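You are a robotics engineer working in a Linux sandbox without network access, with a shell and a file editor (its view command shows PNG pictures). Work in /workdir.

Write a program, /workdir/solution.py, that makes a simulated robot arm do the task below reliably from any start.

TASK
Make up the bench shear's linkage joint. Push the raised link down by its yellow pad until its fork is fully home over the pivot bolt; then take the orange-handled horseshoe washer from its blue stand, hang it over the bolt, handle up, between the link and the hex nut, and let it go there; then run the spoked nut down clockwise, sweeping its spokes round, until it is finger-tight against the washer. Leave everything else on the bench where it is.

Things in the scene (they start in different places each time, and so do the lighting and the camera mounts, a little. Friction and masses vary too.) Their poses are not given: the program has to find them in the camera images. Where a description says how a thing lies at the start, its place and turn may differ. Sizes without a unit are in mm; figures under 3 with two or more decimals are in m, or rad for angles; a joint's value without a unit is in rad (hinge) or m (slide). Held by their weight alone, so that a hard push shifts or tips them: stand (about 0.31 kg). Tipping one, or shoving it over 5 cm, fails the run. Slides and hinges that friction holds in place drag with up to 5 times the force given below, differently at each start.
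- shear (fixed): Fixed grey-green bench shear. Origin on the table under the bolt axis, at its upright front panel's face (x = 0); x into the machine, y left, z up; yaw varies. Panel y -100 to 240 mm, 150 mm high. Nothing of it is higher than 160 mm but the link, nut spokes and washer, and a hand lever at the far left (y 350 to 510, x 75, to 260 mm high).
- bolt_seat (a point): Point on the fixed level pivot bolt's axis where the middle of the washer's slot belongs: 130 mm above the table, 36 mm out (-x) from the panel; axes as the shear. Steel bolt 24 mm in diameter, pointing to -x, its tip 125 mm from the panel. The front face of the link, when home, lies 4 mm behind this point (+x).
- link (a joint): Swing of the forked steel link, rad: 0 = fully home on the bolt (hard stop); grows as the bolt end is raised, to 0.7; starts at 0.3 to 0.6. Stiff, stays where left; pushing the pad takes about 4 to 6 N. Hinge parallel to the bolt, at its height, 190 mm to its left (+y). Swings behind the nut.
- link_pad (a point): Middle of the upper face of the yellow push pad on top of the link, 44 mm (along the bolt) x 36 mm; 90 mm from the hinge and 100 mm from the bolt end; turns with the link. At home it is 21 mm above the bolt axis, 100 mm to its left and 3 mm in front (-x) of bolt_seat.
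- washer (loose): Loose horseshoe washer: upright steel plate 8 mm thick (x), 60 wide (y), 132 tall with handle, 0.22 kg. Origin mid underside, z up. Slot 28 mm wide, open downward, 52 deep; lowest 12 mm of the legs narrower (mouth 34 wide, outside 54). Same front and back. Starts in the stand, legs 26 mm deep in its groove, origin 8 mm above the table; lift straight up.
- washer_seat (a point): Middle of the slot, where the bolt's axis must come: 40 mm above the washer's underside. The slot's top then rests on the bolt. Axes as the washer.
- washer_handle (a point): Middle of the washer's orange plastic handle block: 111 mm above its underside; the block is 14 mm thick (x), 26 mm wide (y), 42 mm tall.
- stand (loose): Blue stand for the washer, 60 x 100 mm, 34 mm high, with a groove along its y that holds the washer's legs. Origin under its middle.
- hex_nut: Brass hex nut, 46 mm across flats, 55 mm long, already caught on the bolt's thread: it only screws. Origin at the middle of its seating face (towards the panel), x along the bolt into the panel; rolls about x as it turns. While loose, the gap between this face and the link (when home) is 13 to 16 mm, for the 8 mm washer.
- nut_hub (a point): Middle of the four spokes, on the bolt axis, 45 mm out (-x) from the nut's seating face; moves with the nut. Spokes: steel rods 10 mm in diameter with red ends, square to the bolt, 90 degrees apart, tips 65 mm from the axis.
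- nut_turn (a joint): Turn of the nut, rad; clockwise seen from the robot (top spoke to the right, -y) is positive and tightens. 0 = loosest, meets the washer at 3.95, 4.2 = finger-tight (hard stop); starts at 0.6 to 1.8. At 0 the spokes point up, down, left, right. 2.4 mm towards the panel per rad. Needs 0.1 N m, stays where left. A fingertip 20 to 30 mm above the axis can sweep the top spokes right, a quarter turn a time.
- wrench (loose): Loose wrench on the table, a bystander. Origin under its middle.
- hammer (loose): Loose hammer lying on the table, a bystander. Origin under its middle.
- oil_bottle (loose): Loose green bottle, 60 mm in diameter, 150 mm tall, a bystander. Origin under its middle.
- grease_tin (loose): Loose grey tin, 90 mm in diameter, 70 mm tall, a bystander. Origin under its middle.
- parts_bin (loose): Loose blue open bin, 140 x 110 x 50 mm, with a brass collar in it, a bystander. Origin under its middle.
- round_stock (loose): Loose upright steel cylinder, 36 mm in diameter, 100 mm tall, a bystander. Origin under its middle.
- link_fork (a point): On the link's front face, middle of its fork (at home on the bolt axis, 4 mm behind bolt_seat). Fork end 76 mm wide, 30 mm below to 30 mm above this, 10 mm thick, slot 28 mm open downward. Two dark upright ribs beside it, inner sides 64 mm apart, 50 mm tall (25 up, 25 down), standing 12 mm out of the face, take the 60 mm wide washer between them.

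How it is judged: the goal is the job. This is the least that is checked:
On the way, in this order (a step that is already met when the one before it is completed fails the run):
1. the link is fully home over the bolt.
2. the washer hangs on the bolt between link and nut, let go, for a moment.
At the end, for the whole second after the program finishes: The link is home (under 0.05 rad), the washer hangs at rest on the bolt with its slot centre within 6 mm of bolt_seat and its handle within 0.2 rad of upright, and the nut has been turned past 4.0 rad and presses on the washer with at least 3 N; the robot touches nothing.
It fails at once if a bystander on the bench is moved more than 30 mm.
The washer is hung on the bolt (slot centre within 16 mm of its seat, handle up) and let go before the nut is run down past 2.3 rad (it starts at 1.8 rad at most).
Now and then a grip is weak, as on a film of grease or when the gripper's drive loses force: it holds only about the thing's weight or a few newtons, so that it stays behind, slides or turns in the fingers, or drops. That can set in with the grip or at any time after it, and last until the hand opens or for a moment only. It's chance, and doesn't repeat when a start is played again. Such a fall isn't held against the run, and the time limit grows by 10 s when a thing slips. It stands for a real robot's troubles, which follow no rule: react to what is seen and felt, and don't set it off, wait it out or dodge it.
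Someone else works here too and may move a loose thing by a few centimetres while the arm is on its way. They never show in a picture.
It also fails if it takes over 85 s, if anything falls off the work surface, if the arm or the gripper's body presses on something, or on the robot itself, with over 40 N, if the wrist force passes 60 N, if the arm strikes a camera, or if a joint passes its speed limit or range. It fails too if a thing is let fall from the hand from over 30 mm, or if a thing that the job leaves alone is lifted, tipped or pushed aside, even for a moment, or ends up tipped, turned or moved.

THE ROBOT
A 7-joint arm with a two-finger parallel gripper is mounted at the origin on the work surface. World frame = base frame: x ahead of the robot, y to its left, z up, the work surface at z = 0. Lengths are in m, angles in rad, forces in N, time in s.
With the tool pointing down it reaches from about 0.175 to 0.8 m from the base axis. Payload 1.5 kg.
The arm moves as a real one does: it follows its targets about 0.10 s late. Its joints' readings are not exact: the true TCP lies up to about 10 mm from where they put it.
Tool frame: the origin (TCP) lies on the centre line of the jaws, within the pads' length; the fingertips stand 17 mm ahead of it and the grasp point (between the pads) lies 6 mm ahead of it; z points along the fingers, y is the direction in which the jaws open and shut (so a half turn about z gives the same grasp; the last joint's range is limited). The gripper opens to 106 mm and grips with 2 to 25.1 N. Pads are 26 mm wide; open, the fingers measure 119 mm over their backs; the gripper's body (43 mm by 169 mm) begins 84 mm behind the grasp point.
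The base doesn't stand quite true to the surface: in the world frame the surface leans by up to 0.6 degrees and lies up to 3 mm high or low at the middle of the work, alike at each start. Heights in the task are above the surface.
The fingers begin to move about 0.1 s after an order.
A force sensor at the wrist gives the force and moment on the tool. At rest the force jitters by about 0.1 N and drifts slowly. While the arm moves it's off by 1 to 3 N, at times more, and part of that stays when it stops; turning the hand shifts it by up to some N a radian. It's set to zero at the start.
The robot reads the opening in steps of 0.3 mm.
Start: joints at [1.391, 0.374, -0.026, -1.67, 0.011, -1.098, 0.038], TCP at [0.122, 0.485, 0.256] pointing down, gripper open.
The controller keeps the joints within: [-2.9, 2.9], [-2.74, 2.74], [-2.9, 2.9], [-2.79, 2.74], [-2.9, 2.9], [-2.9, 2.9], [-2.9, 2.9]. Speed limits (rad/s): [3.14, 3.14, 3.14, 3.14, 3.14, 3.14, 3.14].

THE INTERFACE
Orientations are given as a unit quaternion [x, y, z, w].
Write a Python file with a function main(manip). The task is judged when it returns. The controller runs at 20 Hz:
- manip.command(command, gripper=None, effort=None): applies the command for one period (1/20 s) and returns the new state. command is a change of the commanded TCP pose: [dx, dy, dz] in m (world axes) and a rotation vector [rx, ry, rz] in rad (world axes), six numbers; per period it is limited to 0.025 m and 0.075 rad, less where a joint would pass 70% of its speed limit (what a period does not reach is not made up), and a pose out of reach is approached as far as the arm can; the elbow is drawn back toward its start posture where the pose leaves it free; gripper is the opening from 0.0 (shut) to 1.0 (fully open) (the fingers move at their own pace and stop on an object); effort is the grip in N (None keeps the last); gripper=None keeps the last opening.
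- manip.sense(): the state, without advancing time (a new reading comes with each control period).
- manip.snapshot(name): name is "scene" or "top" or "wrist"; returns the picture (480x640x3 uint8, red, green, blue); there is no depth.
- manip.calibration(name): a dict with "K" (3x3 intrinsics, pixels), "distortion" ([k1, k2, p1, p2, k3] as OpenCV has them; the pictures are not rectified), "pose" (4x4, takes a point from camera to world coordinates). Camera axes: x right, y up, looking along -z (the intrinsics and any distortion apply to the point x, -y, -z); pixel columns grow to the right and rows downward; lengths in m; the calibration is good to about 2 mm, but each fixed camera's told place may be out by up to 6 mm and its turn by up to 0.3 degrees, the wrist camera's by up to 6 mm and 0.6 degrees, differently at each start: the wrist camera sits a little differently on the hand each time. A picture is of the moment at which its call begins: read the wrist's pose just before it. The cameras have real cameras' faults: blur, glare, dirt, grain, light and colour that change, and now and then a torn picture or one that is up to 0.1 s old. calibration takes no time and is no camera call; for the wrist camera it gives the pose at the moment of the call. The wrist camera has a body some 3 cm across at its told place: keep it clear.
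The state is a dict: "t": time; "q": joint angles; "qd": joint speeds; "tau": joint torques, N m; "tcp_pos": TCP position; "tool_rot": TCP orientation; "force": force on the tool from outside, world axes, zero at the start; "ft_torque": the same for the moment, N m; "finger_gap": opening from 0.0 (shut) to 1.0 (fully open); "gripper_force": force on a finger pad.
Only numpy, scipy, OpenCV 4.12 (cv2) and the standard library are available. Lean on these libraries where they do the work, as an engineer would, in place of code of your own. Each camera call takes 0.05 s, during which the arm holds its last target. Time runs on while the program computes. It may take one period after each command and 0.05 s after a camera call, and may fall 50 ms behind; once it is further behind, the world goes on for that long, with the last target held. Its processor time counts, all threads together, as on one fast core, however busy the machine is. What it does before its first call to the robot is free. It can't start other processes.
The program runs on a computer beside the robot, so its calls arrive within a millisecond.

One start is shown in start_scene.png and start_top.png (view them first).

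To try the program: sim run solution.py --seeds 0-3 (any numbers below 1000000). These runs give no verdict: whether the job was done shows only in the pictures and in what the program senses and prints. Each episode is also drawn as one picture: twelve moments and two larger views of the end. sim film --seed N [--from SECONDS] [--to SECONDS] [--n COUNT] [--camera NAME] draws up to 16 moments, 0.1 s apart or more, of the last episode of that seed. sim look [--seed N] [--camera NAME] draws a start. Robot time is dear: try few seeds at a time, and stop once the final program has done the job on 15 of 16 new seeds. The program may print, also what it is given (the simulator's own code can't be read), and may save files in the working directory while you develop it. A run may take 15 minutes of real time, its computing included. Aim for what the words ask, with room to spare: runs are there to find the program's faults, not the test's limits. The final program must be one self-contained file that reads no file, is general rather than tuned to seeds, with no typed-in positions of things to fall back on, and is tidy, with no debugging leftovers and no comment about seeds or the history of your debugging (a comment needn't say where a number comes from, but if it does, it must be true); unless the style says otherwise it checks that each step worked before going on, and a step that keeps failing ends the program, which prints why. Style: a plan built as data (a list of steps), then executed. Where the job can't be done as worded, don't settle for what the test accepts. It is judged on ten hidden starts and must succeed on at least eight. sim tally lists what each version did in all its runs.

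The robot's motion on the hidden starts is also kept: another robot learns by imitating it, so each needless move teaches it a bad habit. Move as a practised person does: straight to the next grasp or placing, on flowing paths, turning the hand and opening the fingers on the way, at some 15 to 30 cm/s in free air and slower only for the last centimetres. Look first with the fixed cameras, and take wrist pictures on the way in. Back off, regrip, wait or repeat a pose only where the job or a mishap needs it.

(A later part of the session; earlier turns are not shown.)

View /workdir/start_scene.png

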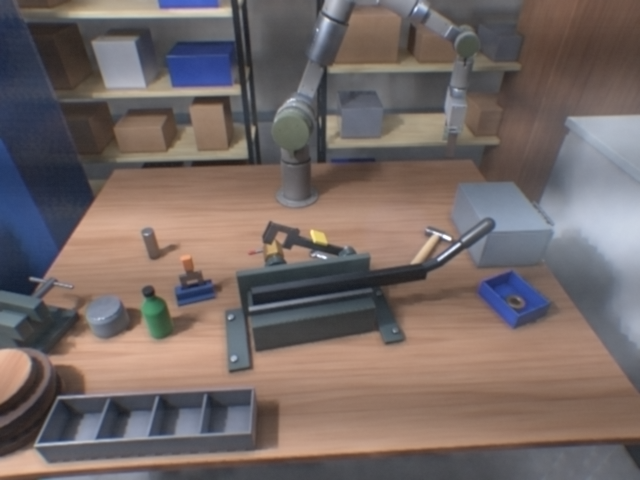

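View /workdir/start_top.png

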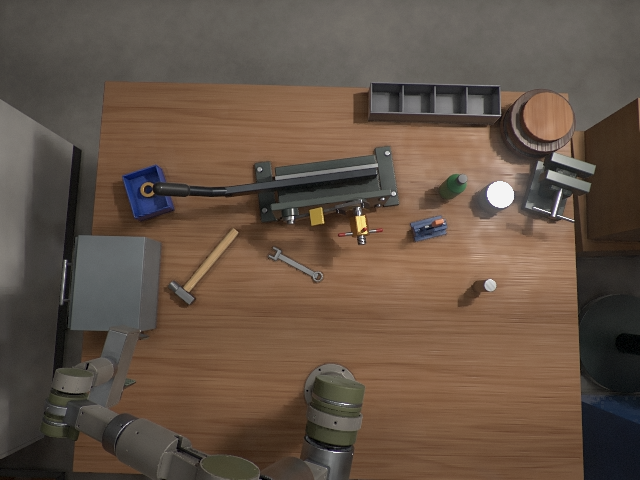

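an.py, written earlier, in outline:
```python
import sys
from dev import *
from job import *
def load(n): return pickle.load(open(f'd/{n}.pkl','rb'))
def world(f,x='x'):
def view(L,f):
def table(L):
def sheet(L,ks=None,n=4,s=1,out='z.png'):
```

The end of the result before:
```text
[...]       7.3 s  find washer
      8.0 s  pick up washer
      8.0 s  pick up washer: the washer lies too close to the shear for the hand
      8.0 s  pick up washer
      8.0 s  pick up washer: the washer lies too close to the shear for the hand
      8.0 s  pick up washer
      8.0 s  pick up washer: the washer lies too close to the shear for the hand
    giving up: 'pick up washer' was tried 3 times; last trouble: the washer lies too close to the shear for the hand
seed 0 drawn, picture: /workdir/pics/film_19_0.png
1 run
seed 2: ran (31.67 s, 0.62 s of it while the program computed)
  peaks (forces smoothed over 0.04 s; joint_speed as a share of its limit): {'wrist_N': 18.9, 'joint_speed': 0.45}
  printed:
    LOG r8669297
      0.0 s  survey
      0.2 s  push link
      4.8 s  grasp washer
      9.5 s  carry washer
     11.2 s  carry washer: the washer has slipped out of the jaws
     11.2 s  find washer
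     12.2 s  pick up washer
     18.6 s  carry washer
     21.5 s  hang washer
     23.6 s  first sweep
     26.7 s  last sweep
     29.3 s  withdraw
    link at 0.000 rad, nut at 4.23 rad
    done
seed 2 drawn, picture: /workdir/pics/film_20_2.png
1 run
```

```bash
cd /workdir; cat > m8.py <<'E'
from an import *
def stats(v,P):
    out=cv2.convexHull(np.round(v.pixels(carry(P,HANDLE_BLOCK*MM))).astype(np.int32));m=cv2.fillConvexPoly(np.zeros((480,640),np.uint8),out,1)
    if m.sum()==0: return
    ar=cv2.dilate(m,np.ones((19,19),np.uint8))>m
    return np.round([np.quantile(v.orange[m>0],.7),np.quantile(v.orange[ar],.7),np.quantile(v.orange[::8,::8],.8)],1),np.median(v.rgb[m>0],0),np.median(v.rgb[ar],0)
if __name__=='__main__':
  L=load(sys.argv[1])
  for f in L['f']:
    if 'washer' in f['bodies'] and f['holder']!='table':
        v=view(L,f);print(f['k'],{k:round(float(a),2) for k,a in f['found'].items()},stats(v,world(f).poses(v)['washer']))
  cv2.imwrite('z2.png',np.vstack([np.hstack([L['v'][k][3][...,::-1] for k in ks]) for ks in ((-5,-4),(-2,-1))]))
E
python3 m8.py r8631960; python3 an.py r8631960 | head -24 | cut -c1-150
```

View /workdir/z.png

View /workdir/z2.png

View /workdir/pics/film_18_11.png

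```text
0 {'stand': 0.77, 'washer': 0.77} (array([3.5, 1.5, 2.2], dtype=float32), array([163.5, 121. ,  95.5]), array([ 85. ,  99. , 111.5]))
6 {'stand': 0.69, 'washer': 0.44} (array([2.1, 1.9, 2.3], dtype=float32), array([255., 234., 157.]), array([164., 175., 167.]))
6 {'stand': 0.68, 'washer': 0.45} (array([2.1, 1.9, 2.3], dtype=float32), array([255., 233., 157.]), array([162., 175., 168.]))
7 {'stand': 0.71, 'washer': 0.63} (array([1.9, 2. , 2.3], dtype=float32), array([255., 238., 161.]), array([149., 173., 204.]))
7 {'stand': 0.71, 'washer': 0.63} (array([2. , 2. , 2.3], dtype=float32), array([255., 238., 161.]), array([150., 173., 203.]))
8 {'stand': 0.76, 'washer': 0.68} (array([1.9, 1.5, 2.3], dtype=float32), array([255., 240., 161.]), array([145., 175., 218.]))
8 {'stand': 0.76, 'washer': 0.68} (array([1.9, 1.5, 2.3], dtype=float32), array([255., 240., 161.]), array([145., 175., 218.]))
8 {'stand': 0.76, 'washer': 0.68} (array([1.9, 1.5, 2.3], dtype=float32), array([255., 240., 161.]), array([145., 175., 218.]))
0 0.00 shear:0.73 cpu72 v0.00 age0.000 [ 590.2  -58.1    0.3 -344.2   -0.8    1.3] [0.45 1.2 ]
0 0.00 shear:0.38 cpu60 v0.00 age0.000 [ 593.4  -55.3    0.5 -406.4    0.3   -0.5] [0.45 1.2 ]
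0 0.00 shear:0.42 cpu60 v0.00 age0.000 [ 597.4  -61.1    1.1 -292.8   -2.5    0.1] [0.45 1.2 ]
0 0.00 shear:0.72 link:0.57 nut:0.70 cpu100 v0.00 age0.000 [ 589.7  -57.9    0.4 -343.6   -1.5    0.8] [0.55  1.698]
0 0.00 stand:0.77 washe:0.77 cpu64 v0.00 age0.000 [ 417.5 -140.4    0.4  292.2] [-0.  -0.1  0.   0.  -1.   0.6]
1 0.13 finge:0.83 finge:0.48 cpu40 v0.00 age-0.000 [-3.2 -4.   2.   3.1  2.6  2.4]
2 3.13 shear:0.55 link:0.39 nut:0.47 cpu74 v0.20 age0.012 [ 577.3  -68.6    2.2 -351.6   -5.5    5. ] [0.548 1.704]
3 3.48 shear:0.43 link:0.49 nut:0.39 cpu48 v0.09 age0.010 [ 577.1  -70.1    1.  -359.8   -6.6    7.6] [0.541 1.704]
4 3.83 shear:0.43 link:0.48 nut:0.56 cpu62 v0.13 age-0.002 [ 577.2  -68.8    0.6 -359.3   -4.3    7.1] [0.542 1.697]
5 5.68 shear:0.44 link:0.47 nut:0.46 cpu71 v0.18 age-0.003 [ 577.4  -68.     0.6 -359.1   -3.9    7. ] [0.002 1.69 ]
6 6.83 stand:0.69 washe:0.44 cpu40 v0.22 age0.008 [ 406.7 -145.3   -1.6  271.4] [ 0.3 -0.9 -0.  -0.1  1.9  2. ]
6 6.83 stand:0.68 washe:0.45 cpu36 v0.22 age0.009 [ 406.9 -145.2   -0.1  271. ] [ 0.5 -1.  -0.  -0.1  3.7  0.3]
7 7.18 stand:0.71 washe:0.63 cpu60 v0.16 age0.006 [ 406.  -145.7   -3.4  277.9] [-0.2 -0.4  0.   0.  -2.   3.1]
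7 7.18 stand:0.71 washe:0.63 cpu52 v0.16 age0.016 [ 406.1 -145.6   -0.1  279. ] [-0.2 -0.6 -0.  -0.   0.8  4.2]
8 7.98 stand:0.76 washe:0.68 cpu76 v0.01 age0.000 [ 406.1 -145.7   -1.1  275.6] [-0.1 -0.9 -0.  -0.  -5.3 -0.5]
8 7.98 stand:0.76 washe:0.68 cpu64 v0.01 age0.000 [ 406.1 -145.7   -1.1  275.5] [-0.1 -0.9 -0.  -0.  -5.2 -0.4]
8 7.98 stand:0.76 washe:0.68 cpu68 v0.01 age0.001 [ 406.1 -145.7   -1.2  275.7] [-0.1 -0.9 -0.  -0.  -5.2 -0.5]
8 7.98 washe:0.04 cpu44 v0.01 age0.001 [ 414.3 -142.6    0.4  288.5] [ -0.5   3.1  -0.3 163.9  13.4   5.1]
8 7.98 washe:0.09 cpu40 v0.01 age0.001 [ 414.3 -142.6    0.4  288.5] [-0.5 -3.8 -0.1 25.  -1.9 -0.8]
8 7.98 washe:0.07 cpu44 v0.01 age0.001 [ 414.3 -142.6    0.4  288.5] [ -0.8   4.5   1.3 232.6  18.5   4.8]
8 7.98 washe:0.17 cpu40 v0.01 age-0.002 [ 414.4 -142.5    0.4  288.7] [ 2.1  5.5  2.3 55.4 -1.6 -5.2]
8 7.98 washe:0.17 cpu44 v0.01 age0.002 [ 414.3 -142.7    0.4  288.3] [-1.2  8.7 -1.2 48.4 -9.6 -5.2]
8 7.98 washe:0.02 cpu40 v0.01 age0.000 [ 414.3 -142.6    0.4  288.5] [-0.2 -2.  -0.  -9.   0.5 -0.5]
8 7.98 washe:0.03 cpu44 v0.01 age0.000 [ 414.3 -142.6    0.4  288.5] [  0.1   3.2  -2.9 176.3  -4.2   0.5]
```

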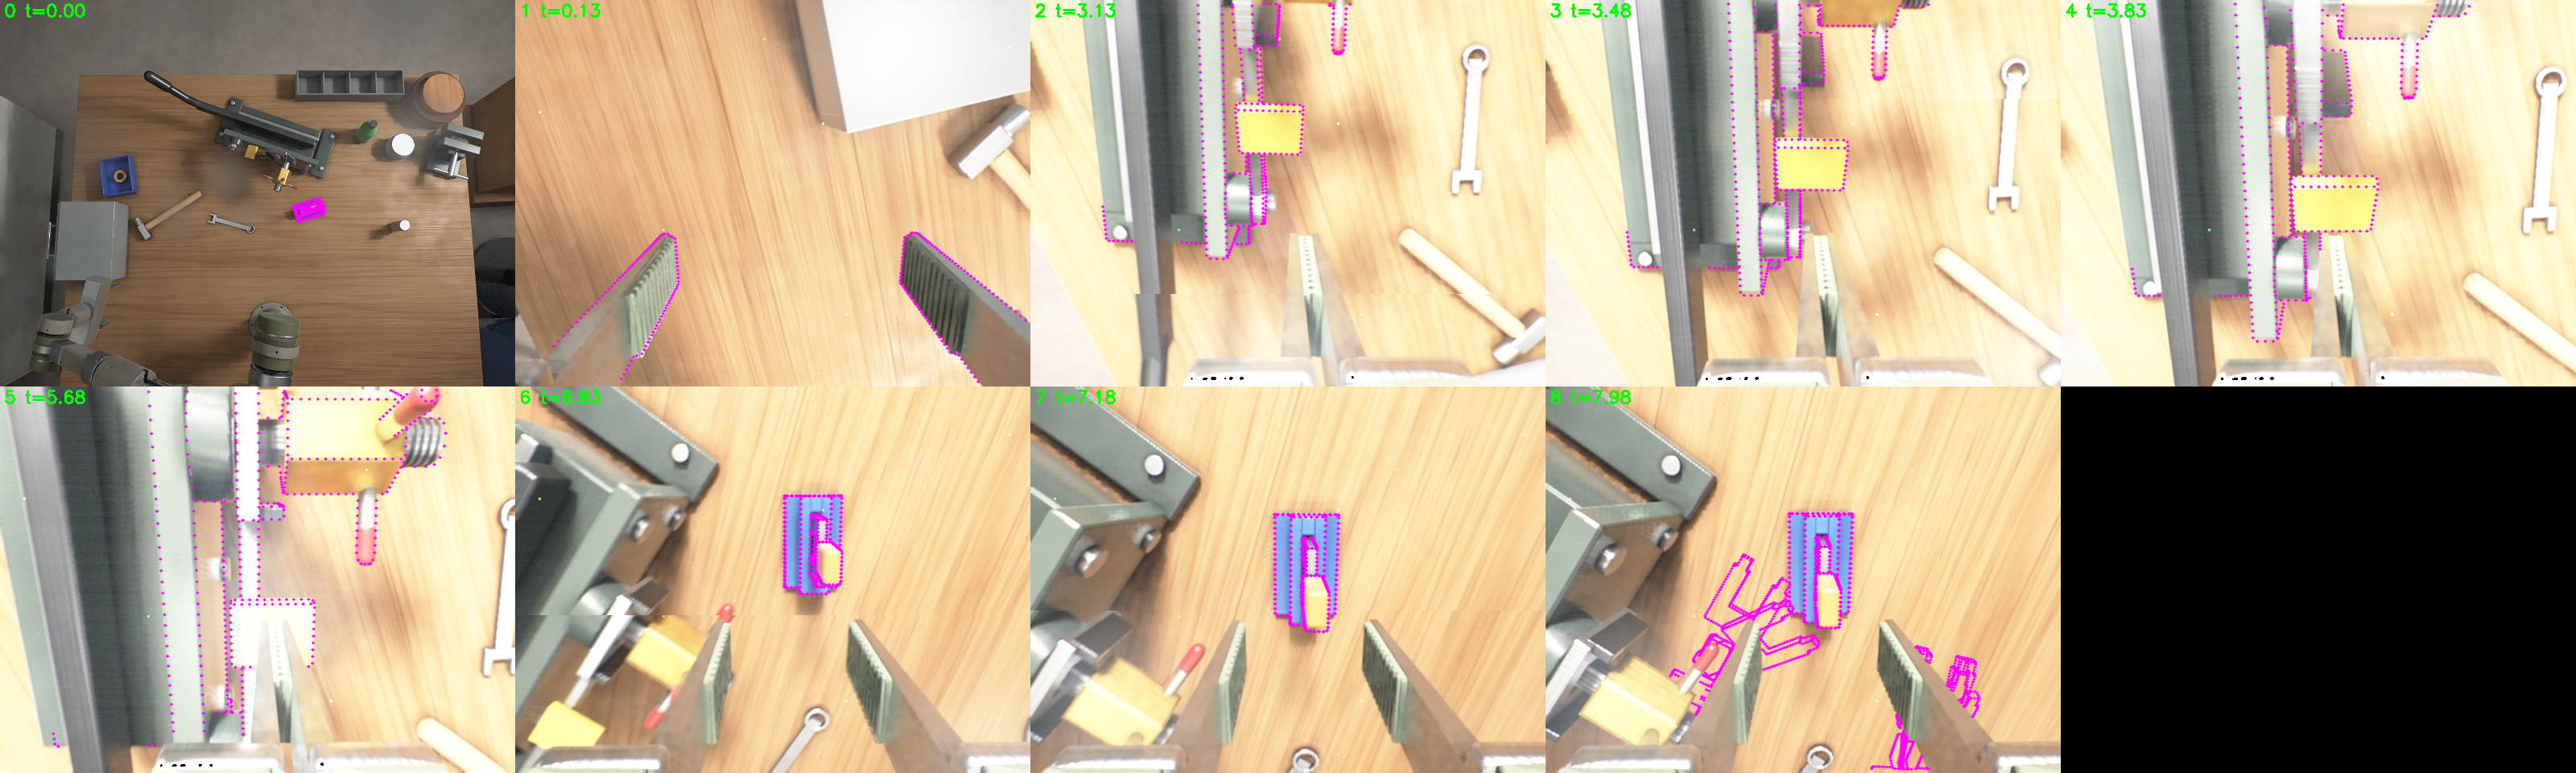

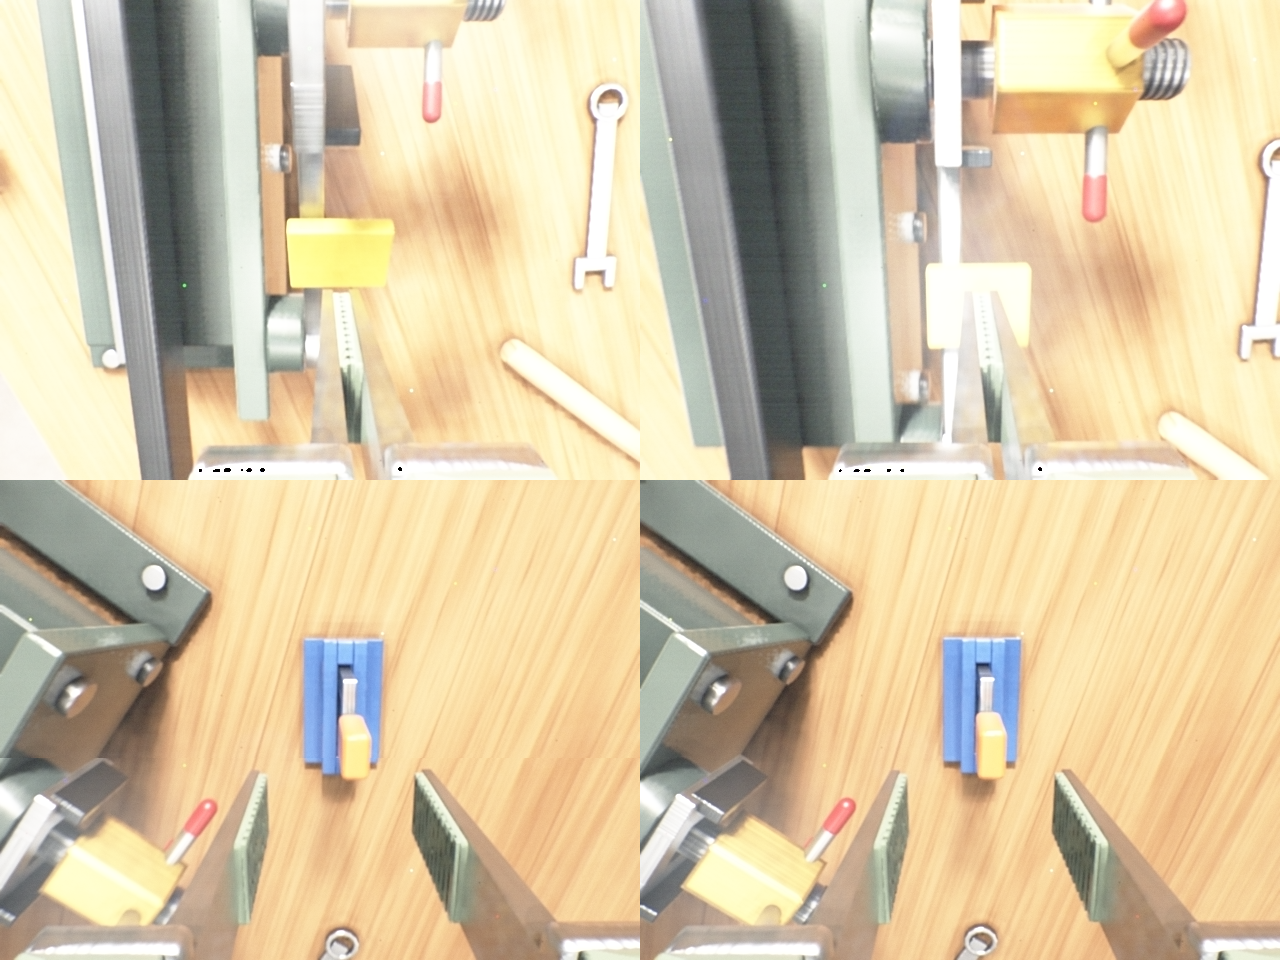

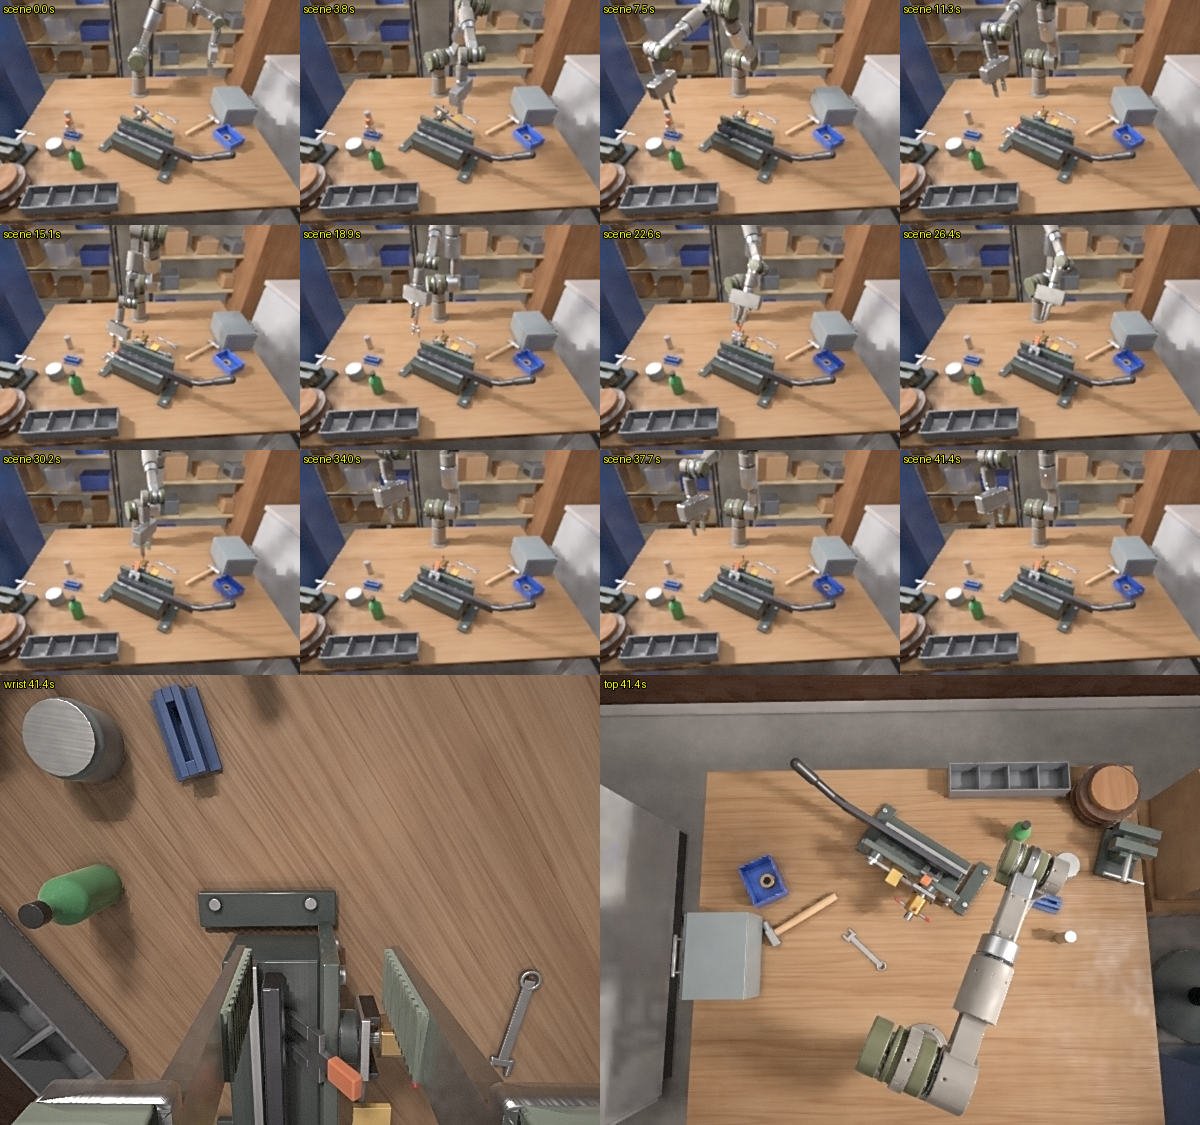

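```bash
cd /workdir; rm d/r8432418.pkl; python3 - <<'E'
from an import *
L=load('r8669297');best={}
for f in L['f']:
    t=L['v'][f['k']][1]['t']
    if f['bodies']==['washer'] and 12<t<24:
        if f['k'] not in best or f['found']['washer']>best[f['k']]['found']['washer']: best[f['k']]=f
        if 18<t<18.7: print('%.2f'%f['found']['washer'],end=' ')
I=[]
for k,f in best.items():
    v=view(L,f);w=world(f);T=w.washer();print(k,v.time,f['holder'],f['found'],carry(T,HANDLE),T[:3,3],T[:3,2]);I.append(draw(v,Edges(v,w.poses(v),['washer'],3),1))
I+=[I[0]*0]*(-len(I)%4)
cv2.imwrite('z.png',np.vstack([np.hstack(I[i:i+4]) for i in range(0,len(I),4)]))
trace(L,15,24,3)
L=load('r8631960');print(sorted(round(f['found']['washer'],2) for f in L['f'] if f['holder']=='table')[-5:])
E
```

View /workdir/z.png

```text
0.22 0.27 0.30 0.20 0.26 0.31 0.30 0.28 0.19 0.22 0.31 0.31 0.22 0.52 0.53 0.53 0.40 0.31 0.27 0.23 0.22 0.18 0.20 0.16 0.15 0.12 0.13 0.11 0.11 0.12 0.11 0.12 0.11 13 12.1583 table {'washer': np.float64(0.8405346112833844)} [ 0.5339 -0.179   0.0065] [ 0.4442 -0.2443  0.0028] [0.8081 0.5881 0.0334]
14 14.25 table {'washer': np.float64(0.7271701422562807)} [ 0.5329 -0.1782  0.0067] [ 0.4436 -0.2441  0.004 ] [0.8037 0.5945 0.0247]
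15 14.6 table {'washer': np.float64(0.7365188082720361)} [ 0.533  -0.1781  0.0066] [ 0.4439 -0.2442  0.0039] [0.803  0.5955 0.0247]
16 14.95 table {'washer': np.float64(0.6771146242366356)} [ 0.5331 -0.1782  0.0069] [ 0.444  -0.2443  0.0038] [0.803  0.5954 0.0276]
17 15.3 table {'washer': np.float64(0.7370019223085036)} [ 0.5336 -0.1781  0.0067] [ 0.4445 -0.2443  0.0032] [0.8022 0.5962 0.0317]
18 15.65 table {'washer': np.float64(0.6181405336576732)} [ 0.5339 -0.1781  0.0069] [ 0.4448 -0.2443  0.0035] [0.8024 0.596  0.0305]
19 18.6 tool {'washer': np.float64(0.5319513216425237)} [ 0.0064 -0.      0.0232] [-0.0004 -0.0004  0.134 ] [ 0.0613  0.0035 -0.9981]
20 19.3167 tool {'washer': np.float64(0.5479078702267136)} [ 0.0063 -0.      0.0237] [-0.0005 -0.0004  0.1344] [ 0.0611  0.0036 -0.9981]
21 20.5667 tool {'washer': np.float64(0.5422418581656189)} [ 0.0063 -0.      0.0239] [-0.0007 -0.0004  0.1347] [ 0.0625  0.0033 -0.998 ]
22 20.9167 tool {'washer': np.float64(0.522669863297048)} [ 0.0062 -0.      0.0241] [-0.0008 -0.0004  0.1348] [ 0.0635  0.0034 -0.998 ]
23 21.2667 tool {'washer': np.float64(0.5342016565395775)} [ 0.0062 -0.      0.0241] [-0.0009 -0.0004  0.1349] [ 0.064   0.0032 -0.9979]
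24 23.3167 tool {'washer': np.float64(0.5775617440750695)} [ 0.0061 -0.      0.0242] [-0.0011 -0.0004  0.135 ] [ 0.0648  0.0032 -0.9979]
25 23.9667 shear {'washer': np.float64(0.5256366416082755)} [-0.0377 -0.0025  0.201 ] [-0.0382  0.0002  0.09  ] [ 0.005  -0.0243  0.9997]
15.15 [-193.2 -234.8  160.3] [ 0.3 -0.4  1.2] [-0.02 -0.05 -0.01] gap 47.9 gf 0.0
15.30 [-193.4 -234.4  134.9] [-0.6  0.1  0.7] [0.02 0.01 0.01] gap 47.9 gf 0.0
15.50 [-192.  -235.2  104.5] [ 0.  -0.3  0.9] [-0.03 -0.05 -0.01] gap 47.9 gf 0.0
15.65 [-192.1 -234.5   78.9] [ 0.  -0.1  0.4] [ 0.02  0.01 -0.02] gap 47.9 gf 0.0
15.85 [-191.  -235.2   49.7] [ 0.5 -0.4  0.9] [-0.04 -0.08 -0.01] gap 47.9 gf 0.0
16.00 [-192.2 -234.6   35.2] [-0.4 -0.8 -0.2] [-0.01 -0.02 -0.01] gap 47.9 gf 0.0
16.15 [-192.2 -234.5   31. ] [-0.7 -0.4 -0. ] [0.01 0.   0.  ] gap 47.9 gf 0.0
16.30 [-191.3 -234.8   27. ] [ 0.1 -0.3  0.3] [ 0.01  0.01 -0.01] gap 47.9 gf 0.0
16.45 [-191.  -234.9   22.4] [-0.2 -0.3 -0.2] [0.02 0.   0.  ] gap 47.9 gf 0.0
16.60 [-190.8 -235.    17.8] [-0.5 -0.3  0.2] [ 0.01  0.01 -0.  ] gap 47.9 gf 0.0
16.75 [-190.8 -235.    16.8] [-1.4  0.3  5. ] [0.27 0.29 0.01] gap 47.9 gf 2.5
16.90 [-190.5 -235.1   17.7] [-0.3 -0.5 -0.3] [ 0.04 -0.05 -0.03] gap 25.9 gf 4.0
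17.05 [-191.2 -234.6   18.3] [-0.1 -0.5 -2. ] [ 0.02 -0.08  0.02] gap 25.9 gf 4.0
17.20 [-191.9 -234.7   26.6] [-0.9 -0.3 -2.5] [ 0.04  0.01 -0.01] gap 25.9 gf 4.0
17.35 [-191.  -235.2   42.2] [-0.3  0.5 -1.8] [ 0.03 -0.   -0.  ] gap 25.9 gf 4.0
17.50 [-191.3 -235.1   57.3] [-0.3 -0.8 -2.4] [ 0.03  0.01 -0.01] gap 25.9 gf 4.0
17.65 [-191.4 -235.    71.9] [-0.5 -0.7 -1.6] [0.03 0.   0.01] gap 25.9 gf 4.0
17.80 [-191.7 -234.8   85.9] [-0.9 -0.7 -1.8] [ 0.03  0.01 -0.01] gap 25.9 gf 4.0
17.95 [-191.8 -234.8  100.4] [-0.7 -0.5 -2.1] [ 0.02  0.01 -0.  ] gap 25.9 gf 4.0
18.10 [-192.  -234.8  115.2] [-0.4  0.1 -2.5] [0.02 0.02 0.  ] gap 25.9 gf 4.0
18.25 [-192.1 -234.7  129.8] [-0.1  0.  -2.2] [ 0.04 -0.   -0.  ] gap 25.9 gf 4.0
18.40 [-191.3 -234.7  139.7] [-0.2 -0.4 -2.2] [-0.01  0.06 -0.  ] gap 25.9 gf 25.0
18.55 [-192.7 -235.   140.9] [-0.4 -0.1 -3.1] [-0.01  0.03 -0.01] gap 25.9 gf 25.0
19.07 [-192.3 -234.8  141.6] [-0.4 -0.4 -2.6] [-0.  0. -0.] gap 25.9 gf 25.0
19.22 [-193.6 -234.   148.6] [-0.7 -0.3 -3.6] [ 0.04  0.06 -0.  ] gap 25.9 gf 25.0
19.42 [-192.4 -235.4  178.7] [-0.6 -0.6 -2.1] [-0.02  0.03 -0.  ] gap 25.9 gf 25.0
19.57 [-192.7 -231.7  197.8] [-1.1 -0.8 -3.2] [-0.03  0.11 -0.01] gap 25.9 gf 25.0
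19.72 [-183.5 -217.3  224.5] [-1.1 -1.5 -2.9] [ 0.    0.07 -0.01] gap 25.9 gf 25.0
19.87 [-170.5 -196.9  256. ] [-0.5  0.3 -2.8] [ 0.02  0.02 -0.01] gap 25.9 gf 25.0
20.02 [-158.6 -177.1  287.4] [-1.1 -1.  -2. ] [ 0.01  0.04 -0.01] gap 25.9 gf 25.0
20.17 [-145.7 -156.7  317.8] [-0.7 -1.  -2.1] [-0.05  0.08 -0.01] gap 25.9 gf 25.0
20.32 [-128.6 -129.1  338.3] [-0.3 -0.9 -1.8] [ 0.01  0.07 -0.01] gap 25.9 gf 25.0
20.47 [-108.3  -96.8  345.5] [-0.5  0.1 -1.8] [-0.01  0.05 -0.01] gap 25.9 gf 25.0
20.67 [-79.4 -50.1 344.9] [ 2.4  2.2 -2.7] [ 0.28 -0.27  0.01] gap 25.9 gf 25.0
20.82 [-62.  -24.3 344.4] [-0.1  0.4 -1.5] [ 0.03 -0.07 -0.01] gap 25.9 gf 25.0
21.02 [-51.2  -5.8 332.8] [ 0.3  0.8 -2.9] [ 0.07  0.05 -0.  ] gap 25.9 gf 25.0
21.17 [-47.8  -4.  326.3] [-0.6 -0.3 -1.9] [ 0.01  0.04 -0.01] gap 25.9 gf 25.0
21.37 [-47.3  -0.8 312.7] [-0.7  0.1 -2.8] [ 0.03  0.11 -0.01] gap 25.9 gf 25.0
21.52 [-47.   -0.9 305.3] [-0.3 -0.5 -3. ] [-0.01  0.09  0.  ] gap 25.9 gf 25.0
21.67 [-46.3   0.  301.6] [-0.7 -0.2 -1.5] [ 0.01  0.04 -0.01] gap 25.9 gf 25.0
21.82 [-46.8   0.  294.3] [-0.2 -0.8 -2.7] [ 0.01  0.09 -0.01] gap 25.9 gf 25.0
21.97 [-46.6   0.2 287.6] [-0.9 -0.9 -2.2] [ 0.01  0.09 -0.  ] gap 25.9 gf 25.0
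22.12 [-46.7   0.3 280.9] [-0.5 -0.4 -2.1] [-0.    0.08 -0.01] gap 25.9 gf 25.0
22.27 [-46.6   0.3 274.6] [-0.6 -0.4 -2.3] [ 0.    0.09 -0.02] gap 25.9 gf 25.0
22.42 [-46.3   0.1 265.1] [-0.6 -0.8 -2. ] [ 0.01  0.07 -0.01] gap 25.9 gf 25.0
22.57 [-46.9   0.3 251.2] [-0.5 -0.7 -2.8] [ 0.01  0.08 -0.  ] gap 25.9 gf 25.0
22.72 [-46.8   0.2 238.7] [-0.4 -0.1 -2.6] [ 0.01  0.08 -0.01] gap 25.9 gf 25.0
22.87 [-46.6   0.1 232.5] [-0.5 -0.3 -2.4] [ 0.01  0.1  -0.01] gap 25.9 gf 25.0
23.02 [-46.4  -0.1 228.3] [-0.7 -0.2 -2. ] [-0.    0.1  -0.01] gap 25.9 gf 25.0
23.17 [-46.6   0.1 223.2] [-0.7 -0.5 -2.3] [ 0.01  0.08 -0.02] gap 25.9 gf 25.0
23.32 [-45.7  -0.1 220.9] [-2.2  0.4  5.9] [0.17 0.33 0.  ] gap 25.9 gf 25.0
23.52 [-45.3  -0.3 220.9] [-1.4  0.1  4. ] [ 0.14  0.09 -0.01] gap 25.9 gf 25.0
23.67 [-46.3  -0.2 220.5] [-0.6 -0.4  0.1] [-0.    0.03  0.  ] gap 40.3 gf 0.0
23.82 [-47.4   0.3 223.5] [-0.7 -0.5 -0.4] [ 0.01  0.05 -0.01] gap 41.8 gf 0.0
23.97 [-47.9  -0.1 243.5] [-1.5 -0.9 -0.8] [0.02 0.03 0.  ] gap 41.8 gf 0.0
[np.float64(0.09), np.float64(0.17), np.float64(0.17), np.float64(0.31), np.float64(0.36)]
```

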